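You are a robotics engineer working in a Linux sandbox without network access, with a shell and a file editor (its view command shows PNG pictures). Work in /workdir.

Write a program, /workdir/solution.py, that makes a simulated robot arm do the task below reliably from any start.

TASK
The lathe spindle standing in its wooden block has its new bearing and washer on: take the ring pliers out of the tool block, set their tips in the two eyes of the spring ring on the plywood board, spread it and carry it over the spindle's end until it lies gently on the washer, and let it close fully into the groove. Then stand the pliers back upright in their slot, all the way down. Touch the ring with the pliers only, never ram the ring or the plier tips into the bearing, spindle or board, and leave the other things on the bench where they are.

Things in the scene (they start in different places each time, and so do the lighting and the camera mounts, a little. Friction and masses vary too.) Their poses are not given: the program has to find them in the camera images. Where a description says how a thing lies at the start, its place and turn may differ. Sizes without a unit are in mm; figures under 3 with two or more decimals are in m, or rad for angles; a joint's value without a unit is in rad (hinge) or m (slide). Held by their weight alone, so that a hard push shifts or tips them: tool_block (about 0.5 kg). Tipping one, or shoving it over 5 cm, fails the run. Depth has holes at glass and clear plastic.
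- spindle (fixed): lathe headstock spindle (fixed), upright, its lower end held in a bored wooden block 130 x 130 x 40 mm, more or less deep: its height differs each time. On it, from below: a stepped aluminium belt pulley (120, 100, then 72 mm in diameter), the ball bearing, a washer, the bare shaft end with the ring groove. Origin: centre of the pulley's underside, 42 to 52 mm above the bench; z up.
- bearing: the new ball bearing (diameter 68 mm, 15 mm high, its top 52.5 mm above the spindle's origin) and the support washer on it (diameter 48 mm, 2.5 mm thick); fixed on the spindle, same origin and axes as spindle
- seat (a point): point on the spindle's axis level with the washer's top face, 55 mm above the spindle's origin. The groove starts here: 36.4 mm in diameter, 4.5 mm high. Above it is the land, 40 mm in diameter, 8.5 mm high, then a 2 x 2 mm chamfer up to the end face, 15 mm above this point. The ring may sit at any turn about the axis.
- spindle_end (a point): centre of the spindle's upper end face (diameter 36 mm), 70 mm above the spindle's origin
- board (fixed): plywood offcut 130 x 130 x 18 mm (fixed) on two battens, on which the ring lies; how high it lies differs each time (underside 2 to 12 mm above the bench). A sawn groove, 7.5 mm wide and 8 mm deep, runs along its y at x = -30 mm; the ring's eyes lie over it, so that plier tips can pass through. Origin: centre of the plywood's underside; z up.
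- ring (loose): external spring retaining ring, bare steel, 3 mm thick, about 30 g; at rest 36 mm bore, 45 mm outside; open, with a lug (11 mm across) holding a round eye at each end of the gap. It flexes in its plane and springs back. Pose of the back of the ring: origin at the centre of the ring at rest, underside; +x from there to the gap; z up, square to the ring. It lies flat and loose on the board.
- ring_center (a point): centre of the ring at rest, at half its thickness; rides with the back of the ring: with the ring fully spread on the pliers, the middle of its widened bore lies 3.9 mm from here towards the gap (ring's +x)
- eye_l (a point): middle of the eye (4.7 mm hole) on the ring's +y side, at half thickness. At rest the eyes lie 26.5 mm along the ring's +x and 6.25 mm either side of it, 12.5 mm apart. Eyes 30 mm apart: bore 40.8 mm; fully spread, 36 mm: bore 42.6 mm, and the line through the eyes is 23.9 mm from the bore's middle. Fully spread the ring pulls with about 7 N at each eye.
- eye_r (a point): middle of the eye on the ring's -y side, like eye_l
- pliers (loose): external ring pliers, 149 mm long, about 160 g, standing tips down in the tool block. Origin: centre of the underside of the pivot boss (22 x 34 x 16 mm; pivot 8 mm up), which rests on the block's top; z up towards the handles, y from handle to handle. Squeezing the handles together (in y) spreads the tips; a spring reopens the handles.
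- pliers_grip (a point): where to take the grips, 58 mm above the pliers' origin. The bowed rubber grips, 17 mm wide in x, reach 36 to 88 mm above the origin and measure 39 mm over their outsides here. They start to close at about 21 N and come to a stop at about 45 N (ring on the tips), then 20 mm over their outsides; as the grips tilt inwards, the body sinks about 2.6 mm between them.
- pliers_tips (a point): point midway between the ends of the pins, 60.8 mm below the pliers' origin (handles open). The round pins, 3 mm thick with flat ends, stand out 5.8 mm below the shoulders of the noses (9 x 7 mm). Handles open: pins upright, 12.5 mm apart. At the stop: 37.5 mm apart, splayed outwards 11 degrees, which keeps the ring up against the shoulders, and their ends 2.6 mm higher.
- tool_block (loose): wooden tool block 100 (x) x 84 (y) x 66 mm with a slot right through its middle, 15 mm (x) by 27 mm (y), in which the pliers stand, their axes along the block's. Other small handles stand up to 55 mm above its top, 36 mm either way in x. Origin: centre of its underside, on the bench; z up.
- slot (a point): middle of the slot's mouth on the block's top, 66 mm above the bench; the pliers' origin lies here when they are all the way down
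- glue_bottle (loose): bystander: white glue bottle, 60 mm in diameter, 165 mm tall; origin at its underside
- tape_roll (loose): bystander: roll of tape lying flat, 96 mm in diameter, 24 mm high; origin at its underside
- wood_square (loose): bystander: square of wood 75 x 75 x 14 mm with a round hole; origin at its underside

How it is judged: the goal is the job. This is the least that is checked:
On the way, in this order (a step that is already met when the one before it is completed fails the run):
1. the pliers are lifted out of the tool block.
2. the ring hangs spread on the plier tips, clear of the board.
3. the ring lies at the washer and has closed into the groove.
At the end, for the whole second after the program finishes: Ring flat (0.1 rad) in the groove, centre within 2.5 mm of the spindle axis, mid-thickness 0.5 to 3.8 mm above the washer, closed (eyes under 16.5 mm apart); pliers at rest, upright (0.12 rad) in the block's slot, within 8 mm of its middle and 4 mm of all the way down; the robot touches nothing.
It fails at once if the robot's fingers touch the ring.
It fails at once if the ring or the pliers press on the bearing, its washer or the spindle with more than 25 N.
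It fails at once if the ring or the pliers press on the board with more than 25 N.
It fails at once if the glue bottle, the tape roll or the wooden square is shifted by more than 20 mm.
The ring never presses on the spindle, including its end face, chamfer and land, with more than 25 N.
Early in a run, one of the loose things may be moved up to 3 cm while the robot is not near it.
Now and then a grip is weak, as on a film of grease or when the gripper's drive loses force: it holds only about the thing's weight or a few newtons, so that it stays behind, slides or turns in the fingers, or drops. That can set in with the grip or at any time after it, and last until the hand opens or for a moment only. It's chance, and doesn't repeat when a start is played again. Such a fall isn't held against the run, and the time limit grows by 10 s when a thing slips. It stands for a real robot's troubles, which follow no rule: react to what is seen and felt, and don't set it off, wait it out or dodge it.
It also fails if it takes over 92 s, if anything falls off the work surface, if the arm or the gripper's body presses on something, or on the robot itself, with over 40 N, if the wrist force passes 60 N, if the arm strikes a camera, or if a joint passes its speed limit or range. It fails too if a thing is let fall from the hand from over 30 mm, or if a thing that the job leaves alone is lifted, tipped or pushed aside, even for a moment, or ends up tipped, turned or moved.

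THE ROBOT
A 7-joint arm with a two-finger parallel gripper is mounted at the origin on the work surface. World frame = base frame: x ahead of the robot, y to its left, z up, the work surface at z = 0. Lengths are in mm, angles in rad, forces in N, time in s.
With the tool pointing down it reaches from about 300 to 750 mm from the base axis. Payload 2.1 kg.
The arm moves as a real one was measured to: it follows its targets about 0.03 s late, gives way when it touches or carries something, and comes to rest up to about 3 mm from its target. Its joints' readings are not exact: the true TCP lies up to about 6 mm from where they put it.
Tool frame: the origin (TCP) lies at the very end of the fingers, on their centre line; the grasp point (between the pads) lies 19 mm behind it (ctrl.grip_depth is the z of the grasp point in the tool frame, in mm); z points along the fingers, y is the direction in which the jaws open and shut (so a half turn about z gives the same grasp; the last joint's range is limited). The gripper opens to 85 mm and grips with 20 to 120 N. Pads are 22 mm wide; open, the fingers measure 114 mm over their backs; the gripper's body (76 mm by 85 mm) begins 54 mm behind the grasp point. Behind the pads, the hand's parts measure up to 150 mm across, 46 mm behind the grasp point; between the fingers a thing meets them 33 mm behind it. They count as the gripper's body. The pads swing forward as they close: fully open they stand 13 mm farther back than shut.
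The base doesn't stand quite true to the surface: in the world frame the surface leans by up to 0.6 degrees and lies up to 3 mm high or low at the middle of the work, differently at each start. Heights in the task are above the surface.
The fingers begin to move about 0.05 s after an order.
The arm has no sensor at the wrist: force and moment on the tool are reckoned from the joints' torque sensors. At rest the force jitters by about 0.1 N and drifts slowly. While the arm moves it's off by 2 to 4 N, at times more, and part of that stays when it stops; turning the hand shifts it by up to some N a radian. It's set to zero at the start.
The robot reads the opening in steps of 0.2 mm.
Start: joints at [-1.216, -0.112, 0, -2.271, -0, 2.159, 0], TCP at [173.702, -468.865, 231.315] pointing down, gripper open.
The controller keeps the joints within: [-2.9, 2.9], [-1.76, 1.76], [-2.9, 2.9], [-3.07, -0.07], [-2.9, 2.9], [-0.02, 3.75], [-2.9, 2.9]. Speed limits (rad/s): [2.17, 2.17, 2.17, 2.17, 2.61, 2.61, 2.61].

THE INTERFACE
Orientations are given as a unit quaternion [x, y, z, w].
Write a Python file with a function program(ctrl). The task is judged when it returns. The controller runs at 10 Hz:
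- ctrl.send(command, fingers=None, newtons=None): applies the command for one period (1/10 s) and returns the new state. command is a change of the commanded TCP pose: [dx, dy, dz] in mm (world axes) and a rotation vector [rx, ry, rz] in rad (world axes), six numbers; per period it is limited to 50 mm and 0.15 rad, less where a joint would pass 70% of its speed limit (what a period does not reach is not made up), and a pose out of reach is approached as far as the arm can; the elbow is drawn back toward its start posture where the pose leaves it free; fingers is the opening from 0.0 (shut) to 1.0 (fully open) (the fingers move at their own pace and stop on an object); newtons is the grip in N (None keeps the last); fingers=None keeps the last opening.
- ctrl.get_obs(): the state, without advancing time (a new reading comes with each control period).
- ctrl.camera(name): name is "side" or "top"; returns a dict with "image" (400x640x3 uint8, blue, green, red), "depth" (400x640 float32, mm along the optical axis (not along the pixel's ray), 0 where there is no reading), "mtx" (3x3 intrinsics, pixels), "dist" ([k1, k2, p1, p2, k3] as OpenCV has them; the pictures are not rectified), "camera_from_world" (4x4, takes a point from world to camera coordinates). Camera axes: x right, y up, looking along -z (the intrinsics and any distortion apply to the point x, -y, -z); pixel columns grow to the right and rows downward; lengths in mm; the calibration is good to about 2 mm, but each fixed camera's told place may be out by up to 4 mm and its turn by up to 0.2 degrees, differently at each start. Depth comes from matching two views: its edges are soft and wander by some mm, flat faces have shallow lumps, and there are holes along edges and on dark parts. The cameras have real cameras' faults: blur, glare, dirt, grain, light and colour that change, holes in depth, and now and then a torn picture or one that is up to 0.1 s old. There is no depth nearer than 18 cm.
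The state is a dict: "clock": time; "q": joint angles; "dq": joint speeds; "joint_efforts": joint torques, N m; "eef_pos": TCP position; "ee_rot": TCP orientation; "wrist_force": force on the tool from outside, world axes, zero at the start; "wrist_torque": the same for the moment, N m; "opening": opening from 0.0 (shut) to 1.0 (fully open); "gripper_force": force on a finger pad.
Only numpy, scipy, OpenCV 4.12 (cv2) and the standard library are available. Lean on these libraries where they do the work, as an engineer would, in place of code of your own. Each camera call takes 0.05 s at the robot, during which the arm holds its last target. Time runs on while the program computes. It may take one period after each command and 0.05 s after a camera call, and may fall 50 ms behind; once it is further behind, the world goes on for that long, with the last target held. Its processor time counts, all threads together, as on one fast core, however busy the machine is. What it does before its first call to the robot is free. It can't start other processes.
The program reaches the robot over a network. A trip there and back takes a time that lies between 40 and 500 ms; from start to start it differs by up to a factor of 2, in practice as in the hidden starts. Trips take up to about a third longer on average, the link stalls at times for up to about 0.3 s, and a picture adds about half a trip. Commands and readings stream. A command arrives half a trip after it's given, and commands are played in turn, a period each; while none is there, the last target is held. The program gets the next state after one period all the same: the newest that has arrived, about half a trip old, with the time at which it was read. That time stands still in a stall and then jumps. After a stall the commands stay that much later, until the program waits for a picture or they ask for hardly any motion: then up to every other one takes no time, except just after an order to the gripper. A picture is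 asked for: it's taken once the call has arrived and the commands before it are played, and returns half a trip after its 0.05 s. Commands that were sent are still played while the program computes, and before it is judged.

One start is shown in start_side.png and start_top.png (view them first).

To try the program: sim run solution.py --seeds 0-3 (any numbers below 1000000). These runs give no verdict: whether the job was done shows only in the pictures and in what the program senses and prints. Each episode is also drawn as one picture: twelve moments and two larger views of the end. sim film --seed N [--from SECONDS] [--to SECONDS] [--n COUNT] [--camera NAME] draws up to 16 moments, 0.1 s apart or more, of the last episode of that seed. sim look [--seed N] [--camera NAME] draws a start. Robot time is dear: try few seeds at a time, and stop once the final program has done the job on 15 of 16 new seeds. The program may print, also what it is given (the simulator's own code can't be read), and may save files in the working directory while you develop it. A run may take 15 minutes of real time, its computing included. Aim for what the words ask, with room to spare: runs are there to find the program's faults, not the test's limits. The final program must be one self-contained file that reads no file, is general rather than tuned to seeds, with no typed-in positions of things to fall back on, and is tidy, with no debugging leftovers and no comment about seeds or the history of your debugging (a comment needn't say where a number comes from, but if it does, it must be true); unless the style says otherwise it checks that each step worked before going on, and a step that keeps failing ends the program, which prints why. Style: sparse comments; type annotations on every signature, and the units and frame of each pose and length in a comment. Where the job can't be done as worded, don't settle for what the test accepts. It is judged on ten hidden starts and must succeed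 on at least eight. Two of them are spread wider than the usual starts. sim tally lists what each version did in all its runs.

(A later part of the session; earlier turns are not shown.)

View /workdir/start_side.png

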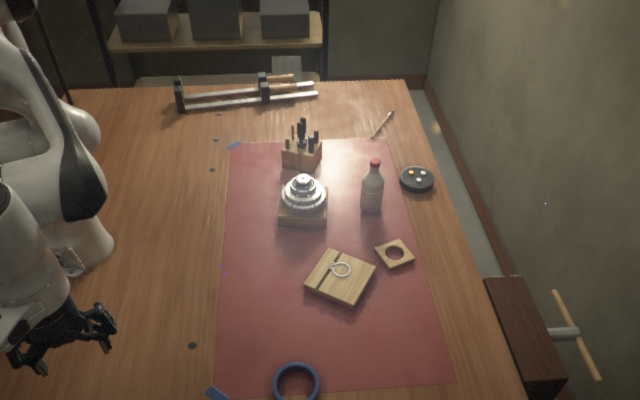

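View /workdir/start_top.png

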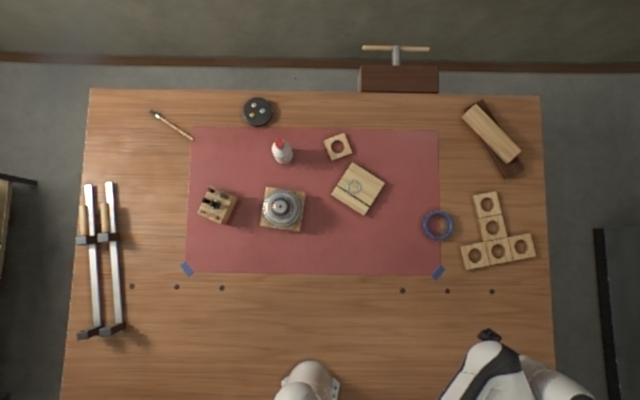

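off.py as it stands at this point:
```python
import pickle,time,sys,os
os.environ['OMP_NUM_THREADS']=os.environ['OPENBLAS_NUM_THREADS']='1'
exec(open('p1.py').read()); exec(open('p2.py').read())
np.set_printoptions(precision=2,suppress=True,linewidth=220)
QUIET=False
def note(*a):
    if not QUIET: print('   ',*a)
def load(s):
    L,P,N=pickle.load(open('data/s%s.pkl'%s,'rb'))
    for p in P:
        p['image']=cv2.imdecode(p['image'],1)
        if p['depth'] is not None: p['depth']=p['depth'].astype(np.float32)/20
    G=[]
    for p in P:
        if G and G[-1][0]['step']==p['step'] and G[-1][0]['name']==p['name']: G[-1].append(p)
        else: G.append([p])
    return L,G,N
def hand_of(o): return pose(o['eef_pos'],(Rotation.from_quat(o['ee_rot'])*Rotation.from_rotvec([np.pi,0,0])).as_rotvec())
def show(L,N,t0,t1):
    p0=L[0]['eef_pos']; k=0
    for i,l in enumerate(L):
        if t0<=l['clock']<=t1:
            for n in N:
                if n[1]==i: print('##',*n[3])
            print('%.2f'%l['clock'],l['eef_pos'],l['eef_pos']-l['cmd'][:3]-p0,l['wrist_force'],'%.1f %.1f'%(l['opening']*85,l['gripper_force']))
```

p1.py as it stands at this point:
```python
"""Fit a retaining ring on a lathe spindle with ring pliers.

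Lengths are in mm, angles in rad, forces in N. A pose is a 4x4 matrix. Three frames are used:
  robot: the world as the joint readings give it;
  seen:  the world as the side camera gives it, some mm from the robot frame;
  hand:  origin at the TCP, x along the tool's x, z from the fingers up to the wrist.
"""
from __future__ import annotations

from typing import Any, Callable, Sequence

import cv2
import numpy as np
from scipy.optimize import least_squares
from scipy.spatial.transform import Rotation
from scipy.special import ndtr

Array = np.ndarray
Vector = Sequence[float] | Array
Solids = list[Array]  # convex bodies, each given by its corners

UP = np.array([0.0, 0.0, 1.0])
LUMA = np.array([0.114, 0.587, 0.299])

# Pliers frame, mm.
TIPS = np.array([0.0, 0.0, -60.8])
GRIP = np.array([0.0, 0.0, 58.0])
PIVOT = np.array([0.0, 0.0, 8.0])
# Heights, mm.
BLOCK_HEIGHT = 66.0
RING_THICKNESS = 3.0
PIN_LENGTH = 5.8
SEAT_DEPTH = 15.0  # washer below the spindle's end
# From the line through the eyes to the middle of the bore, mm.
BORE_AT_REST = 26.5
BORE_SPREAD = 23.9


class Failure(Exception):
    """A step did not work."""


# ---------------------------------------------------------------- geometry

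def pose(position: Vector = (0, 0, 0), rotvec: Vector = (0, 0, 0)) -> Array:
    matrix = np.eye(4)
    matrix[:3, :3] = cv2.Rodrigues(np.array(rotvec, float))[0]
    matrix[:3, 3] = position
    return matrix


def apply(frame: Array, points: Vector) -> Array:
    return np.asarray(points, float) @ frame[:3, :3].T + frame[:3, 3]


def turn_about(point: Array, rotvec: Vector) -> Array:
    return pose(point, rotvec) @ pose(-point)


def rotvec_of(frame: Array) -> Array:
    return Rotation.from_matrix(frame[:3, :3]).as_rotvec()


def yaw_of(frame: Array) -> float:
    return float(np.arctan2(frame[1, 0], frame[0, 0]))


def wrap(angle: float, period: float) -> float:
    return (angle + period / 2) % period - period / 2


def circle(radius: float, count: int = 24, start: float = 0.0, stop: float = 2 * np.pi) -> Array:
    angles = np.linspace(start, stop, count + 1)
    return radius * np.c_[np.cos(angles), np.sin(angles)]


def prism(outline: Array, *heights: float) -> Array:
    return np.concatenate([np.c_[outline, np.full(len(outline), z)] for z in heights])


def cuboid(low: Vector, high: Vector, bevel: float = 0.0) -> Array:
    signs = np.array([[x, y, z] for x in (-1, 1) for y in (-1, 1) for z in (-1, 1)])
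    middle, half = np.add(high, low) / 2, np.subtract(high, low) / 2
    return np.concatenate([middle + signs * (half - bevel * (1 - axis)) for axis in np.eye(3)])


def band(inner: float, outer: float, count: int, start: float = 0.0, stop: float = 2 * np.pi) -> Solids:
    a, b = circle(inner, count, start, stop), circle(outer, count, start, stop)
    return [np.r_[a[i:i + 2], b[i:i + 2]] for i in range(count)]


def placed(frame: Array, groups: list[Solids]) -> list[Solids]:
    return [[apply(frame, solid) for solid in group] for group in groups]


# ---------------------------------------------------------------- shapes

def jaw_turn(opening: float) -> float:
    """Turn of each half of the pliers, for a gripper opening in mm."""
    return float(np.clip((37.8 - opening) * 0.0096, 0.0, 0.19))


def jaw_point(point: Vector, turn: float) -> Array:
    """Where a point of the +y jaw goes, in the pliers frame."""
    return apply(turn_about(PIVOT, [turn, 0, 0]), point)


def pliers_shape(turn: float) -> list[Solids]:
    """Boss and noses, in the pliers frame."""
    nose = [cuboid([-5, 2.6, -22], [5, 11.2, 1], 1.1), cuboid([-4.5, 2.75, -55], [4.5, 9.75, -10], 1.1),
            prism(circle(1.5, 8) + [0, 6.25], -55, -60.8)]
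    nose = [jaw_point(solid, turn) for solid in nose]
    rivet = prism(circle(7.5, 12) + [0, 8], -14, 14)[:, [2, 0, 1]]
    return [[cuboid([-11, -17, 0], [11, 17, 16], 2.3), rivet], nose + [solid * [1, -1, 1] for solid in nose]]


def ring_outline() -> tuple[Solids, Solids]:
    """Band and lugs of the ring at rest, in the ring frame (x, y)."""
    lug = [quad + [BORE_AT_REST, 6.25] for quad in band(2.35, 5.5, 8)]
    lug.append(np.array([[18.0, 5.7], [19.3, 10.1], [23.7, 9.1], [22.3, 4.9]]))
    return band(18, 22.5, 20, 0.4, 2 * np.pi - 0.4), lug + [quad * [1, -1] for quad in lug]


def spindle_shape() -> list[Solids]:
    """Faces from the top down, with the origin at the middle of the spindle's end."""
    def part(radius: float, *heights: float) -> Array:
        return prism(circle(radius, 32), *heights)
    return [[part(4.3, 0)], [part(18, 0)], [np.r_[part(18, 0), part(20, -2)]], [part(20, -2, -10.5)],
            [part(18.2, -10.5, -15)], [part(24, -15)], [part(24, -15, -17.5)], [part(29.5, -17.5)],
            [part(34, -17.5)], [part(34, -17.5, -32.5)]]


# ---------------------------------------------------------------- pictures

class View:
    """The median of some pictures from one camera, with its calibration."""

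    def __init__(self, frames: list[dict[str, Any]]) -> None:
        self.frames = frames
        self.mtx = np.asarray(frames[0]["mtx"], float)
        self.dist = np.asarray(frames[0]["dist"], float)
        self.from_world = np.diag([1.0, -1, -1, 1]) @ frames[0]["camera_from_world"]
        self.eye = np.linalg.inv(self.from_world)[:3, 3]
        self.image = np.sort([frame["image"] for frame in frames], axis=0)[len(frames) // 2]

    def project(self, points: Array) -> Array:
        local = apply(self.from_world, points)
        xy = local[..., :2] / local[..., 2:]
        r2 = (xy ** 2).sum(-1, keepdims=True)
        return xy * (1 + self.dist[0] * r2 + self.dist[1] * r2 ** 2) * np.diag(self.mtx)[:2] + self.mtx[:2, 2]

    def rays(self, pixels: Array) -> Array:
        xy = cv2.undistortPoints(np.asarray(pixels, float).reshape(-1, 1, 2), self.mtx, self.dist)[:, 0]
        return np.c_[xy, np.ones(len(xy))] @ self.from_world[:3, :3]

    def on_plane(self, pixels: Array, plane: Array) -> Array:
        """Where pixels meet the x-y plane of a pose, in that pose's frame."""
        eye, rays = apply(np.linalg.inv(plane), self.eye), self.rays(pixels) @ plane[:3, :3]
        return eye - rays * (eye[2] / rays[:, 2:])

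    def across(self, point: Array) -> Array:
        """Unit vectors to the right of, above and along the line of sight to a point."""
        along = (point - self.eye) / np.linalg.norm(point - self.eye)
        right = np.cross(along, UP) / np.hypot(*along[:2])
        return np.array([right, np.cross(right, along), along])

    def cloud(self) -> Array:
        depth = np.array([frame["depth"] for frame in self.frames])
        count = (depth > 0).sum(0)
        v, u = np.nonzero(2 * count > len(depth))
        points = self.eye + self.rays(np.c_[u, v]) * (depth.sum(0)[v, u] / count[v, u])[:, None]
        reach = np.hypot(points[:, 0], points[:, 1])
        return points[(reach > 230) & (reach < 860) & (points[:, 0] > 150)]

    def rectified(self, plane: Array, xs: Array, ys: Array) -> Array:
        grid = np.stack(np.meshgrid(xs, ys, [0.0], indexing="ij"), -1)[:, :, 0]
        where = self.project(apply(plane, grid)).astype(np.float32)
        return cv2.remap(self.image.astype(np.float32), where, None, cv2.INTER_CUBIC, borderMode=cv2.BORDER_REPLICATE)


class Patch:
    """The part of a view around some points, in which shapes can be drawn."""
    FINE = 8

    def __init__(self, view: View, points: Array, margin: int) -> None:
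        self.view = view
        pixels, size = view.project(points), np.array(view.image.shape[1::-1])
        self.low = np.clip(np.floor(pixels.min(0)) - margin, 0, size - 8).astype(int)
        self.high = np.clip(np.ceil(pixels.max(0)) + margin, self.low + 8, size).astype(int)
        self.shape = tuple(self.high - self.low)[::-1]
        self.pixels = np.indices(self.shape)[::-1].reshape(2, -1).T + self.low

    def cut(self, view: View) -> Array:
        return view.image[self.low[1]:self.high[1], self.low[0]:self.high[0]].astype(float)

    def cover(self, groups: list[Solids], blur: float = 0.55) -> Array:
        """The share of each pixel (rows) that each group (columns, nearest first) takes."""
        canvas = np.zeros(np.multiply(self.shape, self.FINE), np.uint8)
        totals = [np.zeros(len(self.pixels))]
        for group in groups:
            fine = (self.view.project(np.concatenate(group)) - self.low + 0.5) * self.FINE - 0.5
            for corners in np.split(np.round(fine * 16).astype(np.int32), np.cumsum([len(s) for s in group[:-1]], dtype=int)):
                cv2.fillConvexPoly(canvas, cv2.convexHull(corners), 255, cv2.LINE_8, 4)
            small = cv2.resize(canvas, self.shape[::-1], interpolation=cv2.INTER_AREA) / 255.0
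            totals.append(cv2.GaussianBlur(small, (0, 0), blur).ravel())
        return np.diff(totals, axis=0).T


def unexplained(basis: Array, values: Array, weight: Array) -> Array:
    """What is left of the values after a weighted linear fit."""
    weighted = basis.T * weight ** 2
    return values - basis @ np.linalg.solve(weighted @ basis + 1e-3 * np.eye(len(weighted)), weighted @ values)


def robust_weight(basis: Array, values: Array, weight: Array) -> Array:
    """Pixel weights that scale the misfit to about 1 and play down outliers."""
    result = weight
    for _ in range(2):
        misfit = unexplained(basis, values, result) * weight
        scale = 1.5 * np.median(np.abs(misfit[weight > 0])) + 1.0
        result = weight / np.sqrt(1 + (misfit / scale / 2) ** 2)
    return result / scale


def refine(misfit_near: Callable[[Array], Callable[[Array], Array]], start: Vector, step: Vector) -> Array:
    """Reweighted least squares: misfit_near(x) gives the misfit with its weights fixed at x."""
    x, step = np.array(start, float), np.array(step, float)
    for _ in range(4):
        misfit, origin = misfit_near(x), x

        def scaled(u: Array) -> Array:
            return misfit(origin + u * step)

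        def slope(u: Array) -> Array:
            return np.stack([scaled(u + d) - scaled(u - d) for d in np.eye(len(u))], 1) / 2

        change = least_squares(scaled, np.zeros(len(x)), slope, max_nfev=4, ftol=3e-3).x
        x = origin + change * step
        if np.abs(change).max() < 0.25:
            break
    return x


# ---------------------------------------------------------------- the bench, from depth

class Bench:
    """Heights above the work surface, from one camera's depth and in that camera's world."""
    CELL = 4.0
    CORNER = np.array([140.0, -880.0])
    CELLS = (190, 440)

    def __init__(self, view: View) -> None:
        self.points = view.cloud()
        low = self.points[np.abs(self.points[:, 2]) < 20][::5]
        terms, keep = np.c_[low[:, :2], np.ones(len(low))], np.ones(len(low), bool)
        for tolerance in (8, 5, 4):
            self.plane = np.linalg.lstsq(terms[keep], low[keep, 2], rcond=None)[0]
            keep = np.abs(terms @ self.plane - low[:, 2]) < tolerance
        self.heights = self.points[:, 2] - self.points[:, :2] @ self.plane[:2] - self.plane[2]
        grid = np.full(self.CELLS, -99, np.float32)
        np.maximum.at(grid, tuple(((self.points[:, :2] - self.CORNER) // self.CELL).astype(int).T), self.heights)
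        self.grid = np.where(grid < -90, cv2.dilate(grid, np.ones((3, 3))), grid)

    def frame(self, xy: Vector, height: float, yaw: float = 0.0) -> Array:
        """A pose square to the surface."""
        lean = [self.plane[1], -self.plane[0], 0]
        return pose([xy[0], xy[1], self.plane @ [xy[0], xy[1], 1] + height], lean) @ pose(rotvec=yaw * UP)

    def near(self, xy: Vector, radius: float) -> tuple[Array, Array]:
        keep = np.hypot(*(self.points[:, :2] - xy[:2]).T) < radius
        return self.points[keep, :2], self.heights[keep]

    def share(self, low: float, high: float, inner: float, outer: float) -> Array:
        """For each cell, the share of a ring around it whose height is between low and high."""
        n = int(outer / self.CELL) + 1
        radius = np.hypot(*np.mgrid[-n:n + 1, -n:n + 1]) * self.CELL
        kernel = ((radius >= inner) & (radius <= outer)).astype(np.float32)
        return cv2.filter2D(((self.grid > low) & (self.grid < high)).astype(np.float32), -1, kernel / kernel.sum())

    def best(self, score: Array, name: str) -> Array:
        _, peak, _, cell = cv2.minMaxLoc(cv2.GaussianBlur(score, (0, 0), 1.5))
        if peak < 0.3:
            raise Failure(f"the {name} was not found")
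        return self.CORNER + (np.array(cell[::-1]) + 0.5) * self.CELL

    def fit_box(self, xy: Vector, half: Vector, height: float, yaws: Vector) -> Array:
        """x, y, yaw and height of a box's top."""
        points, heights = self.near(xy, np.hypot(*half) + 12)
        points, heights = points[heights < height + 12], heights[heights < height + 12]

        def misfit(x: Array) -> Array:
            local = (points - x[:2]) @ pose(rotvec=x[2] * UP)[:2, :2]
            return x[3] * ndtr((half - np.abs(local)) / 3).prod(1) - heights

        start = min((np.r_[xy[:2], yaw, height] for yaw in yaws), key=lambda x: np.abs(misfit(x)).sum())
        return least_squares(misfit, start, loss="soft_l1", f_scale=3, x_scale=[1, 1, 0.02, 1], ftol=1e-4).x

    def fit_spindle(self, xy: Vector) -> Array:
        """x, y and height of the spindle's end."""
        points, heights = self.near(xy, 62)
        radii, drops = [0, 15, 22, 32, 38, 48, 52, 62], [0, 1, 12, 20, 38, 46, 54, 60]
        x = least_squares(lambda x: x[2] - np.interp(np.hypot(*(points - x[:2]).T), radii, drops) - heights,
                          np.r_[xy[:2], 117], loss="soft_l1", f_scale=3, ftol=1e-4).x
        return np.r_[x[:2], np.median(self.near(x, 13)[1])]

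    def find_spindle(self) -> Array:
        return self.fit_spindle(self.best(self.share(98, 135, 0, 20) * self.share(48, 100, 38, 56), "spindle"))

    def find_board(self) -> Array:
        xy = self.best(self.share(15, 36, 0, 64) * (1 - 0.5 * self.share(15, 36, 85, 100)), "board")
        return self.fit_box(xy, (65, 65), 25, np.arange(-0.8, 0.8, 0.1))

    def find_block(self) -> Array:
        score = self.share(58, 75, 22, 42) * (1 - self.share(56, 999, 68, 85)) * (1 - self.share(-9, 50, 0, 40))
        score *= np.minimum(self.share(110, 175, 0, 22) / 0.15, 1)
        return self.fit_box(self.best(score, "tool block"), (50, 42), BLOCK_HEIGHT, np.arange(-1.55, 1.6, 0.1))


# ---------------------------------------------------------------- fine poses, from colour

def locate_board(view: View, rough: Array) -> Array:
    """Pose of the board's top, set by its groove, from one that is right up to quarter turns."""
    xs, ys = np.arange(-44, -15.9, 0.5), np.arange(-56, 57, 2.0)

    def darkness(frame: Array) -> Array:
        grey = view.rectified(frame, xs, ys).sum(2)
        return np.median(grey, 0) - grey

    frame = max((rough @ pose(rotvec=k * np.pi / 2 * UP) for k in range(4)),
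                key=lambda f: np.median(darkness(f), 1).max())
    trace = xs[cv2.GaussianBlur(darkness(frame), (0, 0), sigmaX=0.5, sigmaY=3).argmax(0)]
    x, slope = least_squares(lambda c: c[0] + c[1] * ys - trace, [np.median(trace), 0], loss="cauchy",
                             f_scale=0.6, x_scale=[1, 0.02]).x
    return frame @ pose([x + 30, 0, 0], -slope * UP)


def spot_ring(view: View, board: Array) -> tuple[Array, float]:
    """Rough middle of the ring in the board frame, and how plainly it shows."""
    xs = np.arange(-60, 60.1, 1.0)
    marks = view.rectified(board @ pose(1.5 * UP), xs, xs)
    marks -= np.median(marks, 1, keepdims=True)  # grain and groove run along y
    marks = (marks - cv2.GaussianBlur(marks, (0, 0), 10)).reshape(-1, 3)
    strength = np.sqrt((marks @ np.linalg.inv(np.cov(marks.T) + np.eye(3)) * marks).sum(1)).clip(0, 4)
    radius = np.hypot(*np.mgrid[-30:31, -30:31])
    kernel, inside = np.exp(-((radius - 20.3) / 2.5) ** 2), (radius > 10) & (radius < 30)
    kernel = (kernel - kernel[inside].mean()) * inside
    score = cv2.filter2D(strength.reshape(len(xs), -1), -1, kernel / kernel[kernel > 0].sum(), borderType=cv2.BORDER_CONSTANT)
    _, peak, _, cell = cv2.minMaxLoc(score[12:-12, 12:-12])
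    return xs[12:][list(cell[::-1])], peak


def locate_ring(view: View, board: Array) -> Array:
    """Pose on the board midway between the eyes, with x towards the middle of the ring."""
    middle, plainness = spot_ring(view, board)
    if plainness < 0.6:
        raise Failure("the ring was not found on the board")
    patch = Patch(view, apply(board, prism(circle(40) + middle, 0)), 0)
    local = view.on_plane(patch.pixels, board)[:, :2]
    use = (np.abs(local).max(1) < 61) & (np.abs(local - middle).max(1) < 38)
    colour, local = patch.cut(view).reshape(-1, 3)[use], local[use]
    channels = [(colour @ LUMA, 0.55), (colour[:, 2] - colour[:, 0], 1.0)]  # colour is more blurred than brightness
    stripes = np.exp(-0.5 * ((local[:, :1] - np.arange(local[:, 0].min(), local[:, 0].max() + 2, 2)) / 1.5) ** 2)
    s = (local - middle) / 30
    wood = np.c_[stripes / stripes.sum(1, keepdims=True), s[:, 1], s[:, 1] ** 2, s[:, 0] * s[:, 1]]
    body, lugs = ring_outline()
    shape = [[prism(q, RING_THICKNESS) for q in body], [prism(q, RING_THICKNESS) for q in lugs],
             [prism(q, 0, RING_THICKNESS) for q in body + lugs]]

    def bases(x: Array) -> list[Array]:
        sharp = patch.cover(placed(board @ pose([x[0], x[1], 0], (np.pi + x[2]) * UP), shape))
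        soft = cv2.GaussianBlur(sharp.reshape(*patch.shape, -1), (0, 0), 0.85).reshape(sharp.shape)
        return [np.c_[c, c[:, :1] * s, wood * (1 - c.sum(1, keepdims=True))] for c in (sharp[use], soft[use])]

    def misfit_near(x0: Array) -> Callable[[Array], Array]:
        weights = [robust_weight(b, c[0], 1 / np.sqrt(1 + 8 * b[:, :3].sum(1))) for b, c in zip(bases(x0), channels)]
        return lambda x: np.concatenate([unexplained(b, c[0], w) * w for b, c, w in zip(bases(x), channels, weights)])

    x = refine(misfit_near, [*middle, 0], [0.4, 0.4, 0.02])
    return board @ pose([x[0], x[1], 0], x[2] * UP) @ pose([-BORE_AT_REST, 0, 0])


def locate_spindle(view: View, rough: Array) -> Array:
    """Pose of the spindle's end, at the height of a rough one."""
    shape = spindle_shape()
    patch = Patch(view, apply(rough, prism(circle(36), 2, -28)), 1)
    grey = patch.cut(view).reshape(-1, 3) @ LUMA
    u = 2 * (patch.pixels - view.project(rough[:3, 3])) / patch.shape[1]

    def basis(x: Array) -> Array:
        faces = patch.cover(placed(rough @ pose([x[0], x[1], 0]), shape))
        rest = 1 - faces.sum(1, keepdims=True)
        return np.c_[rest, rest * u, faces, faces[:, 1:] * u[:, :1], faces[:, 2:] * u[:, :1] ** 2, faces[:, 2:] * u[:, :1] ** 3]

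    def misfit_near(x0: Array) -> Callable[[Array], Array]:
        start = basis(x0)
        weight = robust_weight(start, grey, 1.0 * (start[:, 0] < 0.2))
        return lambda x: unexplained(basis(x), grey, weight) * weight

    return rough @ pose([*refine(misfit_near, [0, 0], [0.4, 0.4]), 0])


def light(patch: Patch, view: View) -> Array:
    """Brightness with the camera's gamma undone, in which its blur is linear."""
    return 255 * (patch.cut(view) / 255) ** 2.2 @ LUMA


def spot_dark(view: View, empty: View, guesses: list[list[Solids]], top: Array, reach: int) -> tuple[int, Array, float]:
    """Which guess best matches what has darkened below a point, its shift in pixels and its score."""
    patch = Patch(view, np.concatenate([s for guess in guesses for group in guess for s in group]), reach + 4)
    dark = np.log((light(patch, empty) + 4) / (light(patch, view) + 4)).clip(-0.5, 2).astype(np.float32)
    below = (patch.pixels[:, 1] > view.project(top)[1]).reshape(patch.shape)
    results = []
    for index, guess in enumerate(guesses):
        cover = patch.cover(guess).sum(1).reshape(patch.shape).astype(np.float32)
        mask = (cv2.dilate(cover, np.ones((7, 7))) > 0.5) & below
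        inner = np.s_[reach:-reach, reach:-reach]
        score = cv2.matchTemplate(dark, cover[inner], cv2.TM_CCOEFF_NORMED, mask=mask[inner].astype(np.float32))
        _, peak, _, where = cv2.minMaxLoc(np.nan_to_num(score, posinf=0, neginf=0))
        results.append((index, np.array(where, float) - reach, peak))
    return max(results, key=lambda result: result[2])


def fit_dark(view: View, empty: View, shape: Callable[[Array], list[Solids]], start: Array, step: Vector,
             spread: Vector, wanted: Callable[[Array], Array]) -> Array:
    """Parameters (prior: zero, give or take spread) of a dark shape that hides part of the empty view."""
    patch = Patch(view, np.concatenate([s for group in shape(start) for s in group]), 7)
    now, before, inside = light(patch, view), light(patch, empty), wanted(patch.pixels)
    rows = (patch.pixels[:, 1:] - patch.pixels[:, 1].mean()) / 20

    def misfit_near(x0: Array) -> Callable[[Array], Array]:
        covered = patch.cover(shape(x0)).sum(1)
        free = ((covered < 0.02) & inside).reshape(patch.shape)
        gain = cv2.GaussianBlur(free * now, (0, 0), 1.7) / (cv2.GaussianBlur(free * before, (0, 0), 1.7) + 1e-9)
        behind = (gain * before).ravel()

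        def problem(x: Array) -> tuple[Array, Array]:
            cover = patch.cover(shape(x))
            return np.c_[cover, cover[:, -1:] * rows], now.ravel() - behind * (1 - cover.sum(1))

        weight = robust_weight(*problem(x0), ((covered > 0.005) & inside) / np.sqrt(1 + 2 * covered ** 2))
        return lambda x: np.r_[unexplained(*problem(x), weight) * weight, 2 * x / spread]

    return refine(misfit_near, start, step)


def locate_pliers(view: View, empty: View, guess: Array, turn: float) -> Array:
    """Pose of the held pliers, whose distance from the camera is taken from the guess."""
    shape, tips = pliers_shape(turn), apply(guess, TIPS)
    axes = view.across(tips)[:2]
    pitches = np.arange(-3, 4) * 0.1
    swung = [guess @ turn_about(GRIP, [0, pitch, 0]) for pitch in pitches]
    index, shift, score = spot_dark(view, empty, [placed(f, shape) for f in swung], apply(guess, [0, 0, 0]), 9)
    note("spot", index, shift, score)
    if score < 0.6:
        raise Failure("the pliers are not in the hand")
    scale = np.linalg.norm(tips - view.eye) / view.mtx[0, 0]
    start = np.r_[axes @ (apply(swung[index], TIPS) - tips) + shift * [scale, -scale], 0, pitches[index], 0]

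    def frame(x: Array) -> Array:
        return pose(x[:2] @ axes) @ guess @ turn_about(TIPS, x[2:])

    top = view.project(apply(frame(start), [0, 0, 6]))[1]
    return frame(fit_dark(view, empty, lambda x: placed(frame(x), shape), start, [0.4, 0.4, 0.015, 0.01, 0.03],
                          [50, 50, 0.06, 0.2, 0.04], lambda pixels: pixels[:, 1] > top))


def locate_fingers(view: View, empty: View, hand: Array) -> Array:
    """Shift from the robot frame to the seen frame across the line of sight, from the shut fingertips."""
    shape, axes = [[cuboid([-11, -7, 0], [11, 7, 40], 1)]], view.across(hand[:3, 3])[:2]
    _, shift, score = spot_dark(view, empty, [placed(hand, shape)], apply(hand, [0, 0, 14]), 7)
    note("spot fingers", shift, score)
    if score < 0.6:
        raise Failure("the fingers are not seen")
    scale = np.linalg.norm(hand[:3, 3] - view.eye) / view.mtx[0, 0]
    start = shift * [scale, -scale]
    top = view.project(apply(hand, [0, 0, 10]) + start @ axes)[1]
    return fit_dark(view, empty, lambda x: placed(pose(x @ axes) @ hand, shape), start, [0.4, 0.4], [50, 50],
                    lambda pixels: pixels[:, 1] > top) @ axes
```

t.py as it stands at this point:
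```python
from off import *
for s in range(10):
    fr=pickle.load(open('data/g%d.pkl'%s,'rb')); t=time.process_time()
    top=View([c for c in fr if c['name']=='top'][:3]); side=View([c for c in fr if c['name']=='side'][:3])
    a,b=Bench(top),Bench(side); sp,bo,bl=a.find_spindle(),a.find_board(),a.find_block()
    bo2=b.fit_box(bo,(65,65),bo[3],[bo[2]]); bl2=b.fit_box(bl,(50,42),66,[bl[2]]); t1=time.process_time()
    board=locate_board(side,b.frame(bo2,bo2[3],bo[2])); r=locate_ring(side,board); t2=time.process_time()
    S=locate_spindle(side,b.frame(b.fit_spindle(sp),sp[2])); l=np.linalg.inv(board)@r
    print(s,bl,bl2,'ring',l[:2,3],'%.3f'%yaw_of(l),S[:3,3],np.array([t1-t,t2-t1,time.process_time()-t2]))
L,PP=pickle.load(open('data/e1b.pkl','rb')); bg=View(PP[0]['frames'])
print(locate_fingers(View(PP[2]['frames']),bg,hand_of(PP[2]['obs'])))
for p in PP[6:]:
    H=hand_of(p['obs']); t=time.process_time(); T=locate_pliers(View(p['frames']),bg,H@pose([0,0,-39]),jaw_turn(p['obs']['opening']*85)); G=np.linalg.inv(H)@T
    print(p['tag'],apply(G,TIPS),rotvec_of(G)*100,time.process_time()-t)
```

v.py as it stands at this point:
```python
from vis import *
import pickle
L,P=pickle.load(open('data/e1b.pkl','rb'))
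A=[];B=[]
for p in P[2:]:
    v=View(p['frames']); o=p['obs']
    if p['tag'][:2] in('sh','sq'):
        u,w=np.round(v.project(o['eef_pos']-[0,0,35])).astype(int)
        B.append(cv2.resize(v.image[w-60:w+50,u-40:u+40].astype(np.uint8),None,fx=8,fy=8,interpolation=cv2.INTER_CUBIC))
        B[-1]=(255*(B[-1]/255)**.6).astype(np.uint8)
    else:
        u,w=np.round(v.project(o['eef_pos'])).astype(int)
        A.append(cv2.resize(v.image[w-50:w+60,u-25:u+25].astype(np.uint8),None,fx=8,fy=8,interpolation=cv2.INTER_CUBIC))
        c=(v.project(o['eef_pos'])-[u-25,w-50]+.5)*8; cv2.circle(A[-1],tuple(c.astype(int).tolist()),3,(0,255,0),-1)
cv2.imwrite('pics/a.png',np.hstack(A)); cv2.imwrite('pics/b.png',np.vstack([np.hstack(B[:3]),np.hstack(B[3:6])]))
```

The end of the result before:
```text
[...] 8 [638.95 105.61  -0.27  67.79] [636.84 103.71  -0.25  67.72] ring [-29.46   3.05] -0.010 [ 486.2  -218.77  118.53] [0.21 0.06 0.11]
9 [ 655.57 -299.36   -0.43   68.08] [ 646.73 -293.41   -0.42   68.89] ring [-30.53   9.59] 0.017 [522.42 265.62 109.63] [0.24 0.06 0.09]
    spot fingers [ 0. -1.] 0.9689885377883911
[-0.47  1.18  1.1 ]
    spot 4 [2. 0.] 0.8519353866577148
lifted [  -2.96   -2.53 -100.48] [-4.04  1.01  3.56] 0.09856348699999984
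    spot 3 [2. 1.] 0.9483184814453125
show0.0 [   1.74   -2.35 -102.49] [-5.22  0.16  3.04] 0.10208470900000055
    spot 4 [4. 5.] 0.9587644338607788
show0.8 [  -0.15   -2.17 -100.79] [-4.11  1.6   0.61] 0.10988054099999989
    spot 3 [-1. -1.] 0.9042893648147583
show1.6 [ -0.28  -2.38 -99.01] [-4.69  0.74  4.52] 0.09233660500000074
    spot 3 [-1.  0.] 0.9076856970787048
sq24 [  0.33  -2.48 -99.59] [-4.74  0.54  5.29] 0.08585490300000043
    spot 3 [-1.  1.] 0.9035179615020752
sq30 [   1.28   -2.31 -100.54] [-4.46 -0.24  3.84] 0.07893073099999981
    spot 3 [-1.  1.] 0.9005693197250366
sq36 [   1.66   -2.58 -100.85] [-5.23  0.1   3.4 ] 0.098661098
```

```bash
cd /workdir; python3 - <<'E'
s=open('p1.py').read()
s=s.replace('''def ring_outline()''','''def handles_shape() -> list[Solids]:
    """What shows of the pliers when they stand in the block, in the pliers frame."""
    def section(half: float, y: float, z: float) -> Array:
        return cuboid([-half, y - 7.5, z - 1], [half, y, z + 1], 1)
    arm = [np.r_[section(4.5, 12, 14), section(4.5, 15.5, 37)], np.r_[section(8.5, 16.5, 37), section(8.5, 19.5, 58)],
           np.r_[section(8.5, 19.5, 58), section(8.5, 18, 87)]]
    return [pliers_shape(0)[0], arm + [solid * [1, -1, 1] for solid in arm]]


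def ring_outline()''')
s=s.replace('''def light(patch: Patch, view: View) -> Array:
    """Brightness with the camera's gamma undone, in which its blur is linear."""
    return''','''def light(patch: Patch, view: View | None) -> Array:
    """Brightness with the camera's gamma undone, in which its blur is linear; even, if there is no view."""
    if view is None:
        return np.full(patch.shape, 100.0)
    return''')
s=s.replace("view: View, empty: View, guesses","view: View, empty: View | None, guesses").replace("view: View, empty: View, shape","view: View, empty: View | None, shape")
s=s.replace('''def locate_fingers(''','''def locate_handles(view: View, slot: Array) -> Array:
    """Pose of the pliers standing on the block's top, near the slot's pose."""
    shape = handles_shape()
    _, shift, score = spot_dark(view, None, [placed(slot, shape)], apply(slot, [0, 0, 200]), 3)
    note("spot handles", shift, score)
    if score < 0.5:
        raise Failure("the pliers are not standing in the block")
    start = view.on_plane(view.project(slot[:3, 3]) + shift, slot)[0, :2]
    x = fit_dark(view, None, lambda x: placed(slot @ pose([x[0], x[1], 0], x[2] * UP), shape), np.r_[start, 0],
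                 [0.4, 0.4, 0.02], [50, 50, 0.02], lambda pixels: np.ones(len(pixels), bool))
    return slot @ pose([x[0], x[1], 0], x[2] * UP)


def locate_fingers(''')
open('p1.py','w').write(s)
E
cat > t.py <<'E'
from off import *
out=[]
for s in range(10):
    fr=pickle.load(open('data/g%d.pkl'%s,'rb')); t=time.process_time()
    top=View([c for c in fr if c['name']=='top'][:3]); side=View([c for c in fr if c['name']=='side'][:3])
    a,b=Bench(top),Bench(side); bl=a.find_block(); bl2=b.fit_box(bl,(50,42),66,[bl[2]])
    S=b.frame(bl2,66,(bl[2]+bl2[2])/2); T=locate_handles(side,S); d=np.linalg.inv(S)@T
    print(s,T[:3,3]-S[:3,3],yaw_of(d))
    P=Patch(side,apply(S,cuboid([-50,-42,0],[50,42,88])),2); im=cv2.resize(P.cut(side).astype(np.uint8),None,fx=8,fy=8,interpolation=cv2.INTER_CUBIC)
    for q in sum(placed(T,handles_shape()),[])+[apply(T,cuboid([-50,-42,0],[50,42,0]))]:
        cv2.polylines(im,[cv2.convexHull(((side.project(q)-P.low+.5)*8).astype(np.int32))],True,(0,255,0),1)
    out.append(cv2.resize(im,(400,500)))
cv2.imwrite('pics/a.png',np.vstack([np.hstack(out[i:i+5]) for i in (0,5)]))
E
python3 t.py
```

View /workdir/pics/a.png

```text
    spot handles [0. 1.] 0.7475956678390503
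0 [-0.11 -2.49 -0.02] 0.0045131766596276735
    spot handles [0. 1.] 0.8957504630088806
1 [-1.26 -3.13  0.02] -0.037953895834565654
    spot handles [-1.  1.] 0.7697088718414307
2 [-1.6  -3.31 -0.03] 0.021187534509961813
    spot handles [0. 2.] 0.9031862616539001
3 [-0.6  -3.79 -0.  ] -0.015496960974576613
    spot handles [0. 2.] 0.8569380044937134
4 [-1.1  -6.96  0.01] -0.018038727130203165
    spot handles [0. 1.] 0.880251407623291
5 [-0.73 -3.7  -0.04] 0.038949916473133527
    spot handles [0. 1.] 0.8696484565734863
6 [-0.56 -3.63 -0.  ] -0.035083536678500775
    spot handles [1. 2.] 0.8447192311286926
7 [ 0.62 -5.56 -0.04] 0.021005239440633764
    spot handles [1. 1.] 0.8883150815963745
8 [ 1.55 -4.16  0.01] 0.04034906386253628
    spot handles [1. 1.] 0.8657124638557434
9 [ 1.29 -2.24 -0.01] 0.017591110828725505
```

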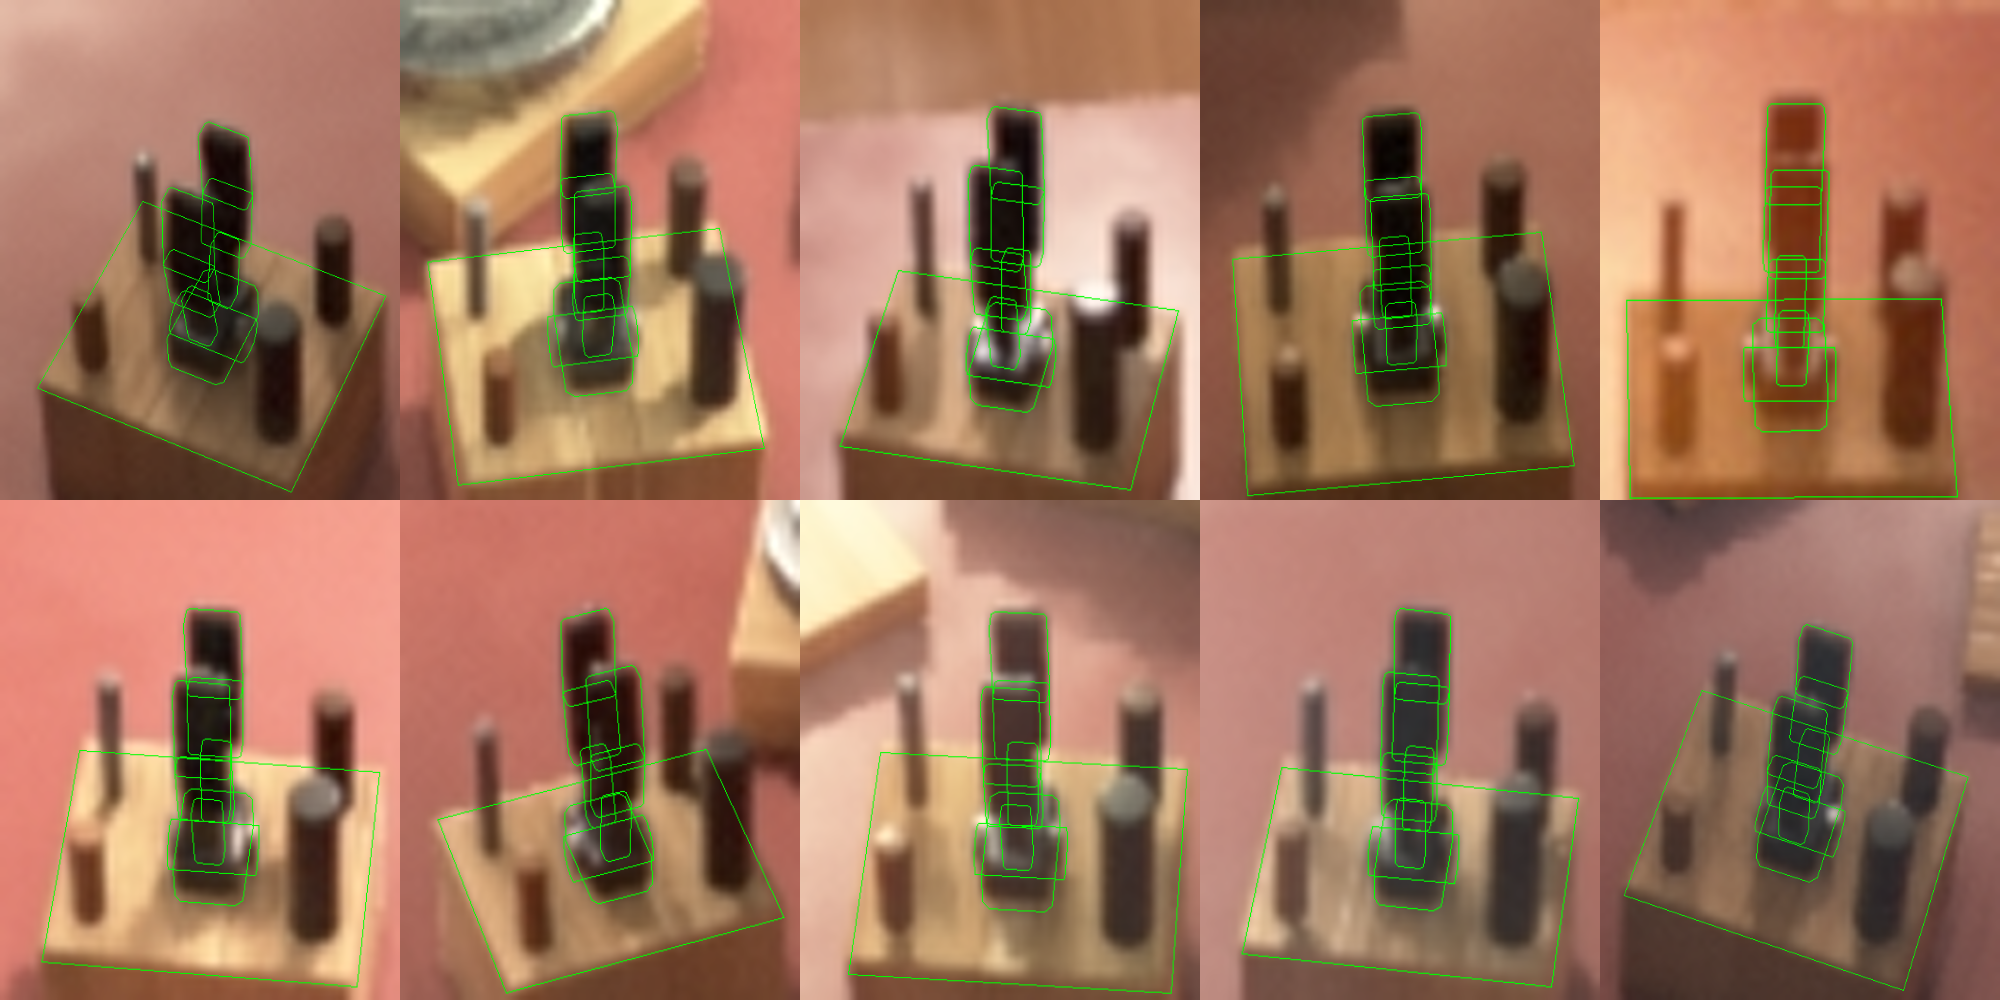

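```bash
cd /workdir; cat > t.py <<'E'
import off
from off import *
off.QUIET=True
def edges(view,fr,half):
    for it in range(2):
        pts=[]
        for k in range(4):
            f=fr@pose(rotvec=k*np.pi/2*UP); a,b=half[k%2],half[1-k%2]
            xs=a+np.arange(-8,8.1,.25); ys=np.arange(-b+7,b-6,2.)
            im=cv2.GaussianBlur(view.rectified(f,xs,ys),(0,0),sigmaX=1.2,sigmaY=3)
            g=np.gradient(im,axis=0); m=np.median(g,1); d=m[np.linalg.norm(m,axis=1).argmax()]
            x=xs[(g@d).argmax(0)]
            pts.append((k,x-a,ys))
        def res(p): return np.concatenate([x-(p[0]*np.cos(k*np.pi/2)+p[1]*np.sin(k*np.pi/2)-p[2]*y+p[3]) for k,x,y in pts])
        p=least_squares(res,np.zeros(4),loss='cauchy',f_scale=.5,x_scale=[1,1,.02,1]).x
        fr=fr@pose([p[0],p[1],0],p[2]*UP)
    return fr,p[3],[np.median(x) for k,x,y in pts]
for s in range(10):
    fr=pickle.load(open('data/g%d.pkl'%s,'rb')); t=time.process_time()
    top=View([c for c in fr if c['name']=='top'][:3]); side=View([c for c in fr if c['name']=='side'][:3])
    a,b=Bench(top),Bench(side); bl=a.find_block(); bl2=b.fit_box(bl,(50,42),66,[bl[2]])
    S=b.frame(bl2,66,(bl[2]+bl2[2])/2); E,g,m=edges(side,S,(50,42))
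    shape=handles_shape(); vt=side.project(apply(E,[0,0,40]))[1]
    x=fit_dark(side,None,lambda x:placed(E@pose([x[0],x[1],0],x[2]*UP),shape),np.zeros(3),[.4,.4,.02],[50,50,.02],lambda p:p[:,1]<vt)
    print(s,E[:3,3]-S[:3,3],'%.3f %.2f'%(yaw_of(E)-yaw_of(S),g),np.array(m),'handles',x*[1,1,100])
E
python3 t.py
```

```text
0 [ 0.77 -3.25 -0.02] -0.013 -1.86 [-2.    4.88 -3.12 -1.75] handles [-0.53  0.19  3.31]
1 [ 0.95 -1.6  -0.01] -0.006 0.30 [-5.    0.    0.25  0.25] handles [-2.3  -1.58 -2.99]
2 [-1.27 -1.9  -0.02] -0.026 -1.20 [-6.25 -1.5  -0.75 -1.  ] handles [-0.29 -0.04  4.28]
3 [0.13 0.01 0.  ] -0.007 -0.11 [-3.88  0.25 -0.25  0.12] handles [-0.64 -2.14 -0.54]
4 [-2.89 -2.34  0.02] -0.023 -1.16 [-0.38 -1.25 -1.   -1.25] handles [ 1.91 -1.37 -0.12]
5 [ 0.35 -0.31 -0.  ] -0.006 0.52 [ 0.    0.62 -6.5   0.75] handles [-0.22 -3.14  4.22]
6 [-0.87 -0.51  0.  ] 0.001 0.66 [0.25 0.75 0.5  0.75] handles [-0.97 -3.12 -4.77]
7 [ 1.22 -1.15 -0.  ] -0.012 0.55 [-6.75  0.5  -1.38  0.5 ] handles [ 0.27 -3.77  3.24]
8 [ 8.63 -2.37 -0.03] 0.017 0.36 [-6.25  0.88 -6.12  0.38] handles [-6.58 -2.91  2.55]
9 [-0.27 -1.25  0.  ] 0.000 -1.83 [-6.25  4.   -2.   -1.75] handles [ 1.86 -0.15  2.11]
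```

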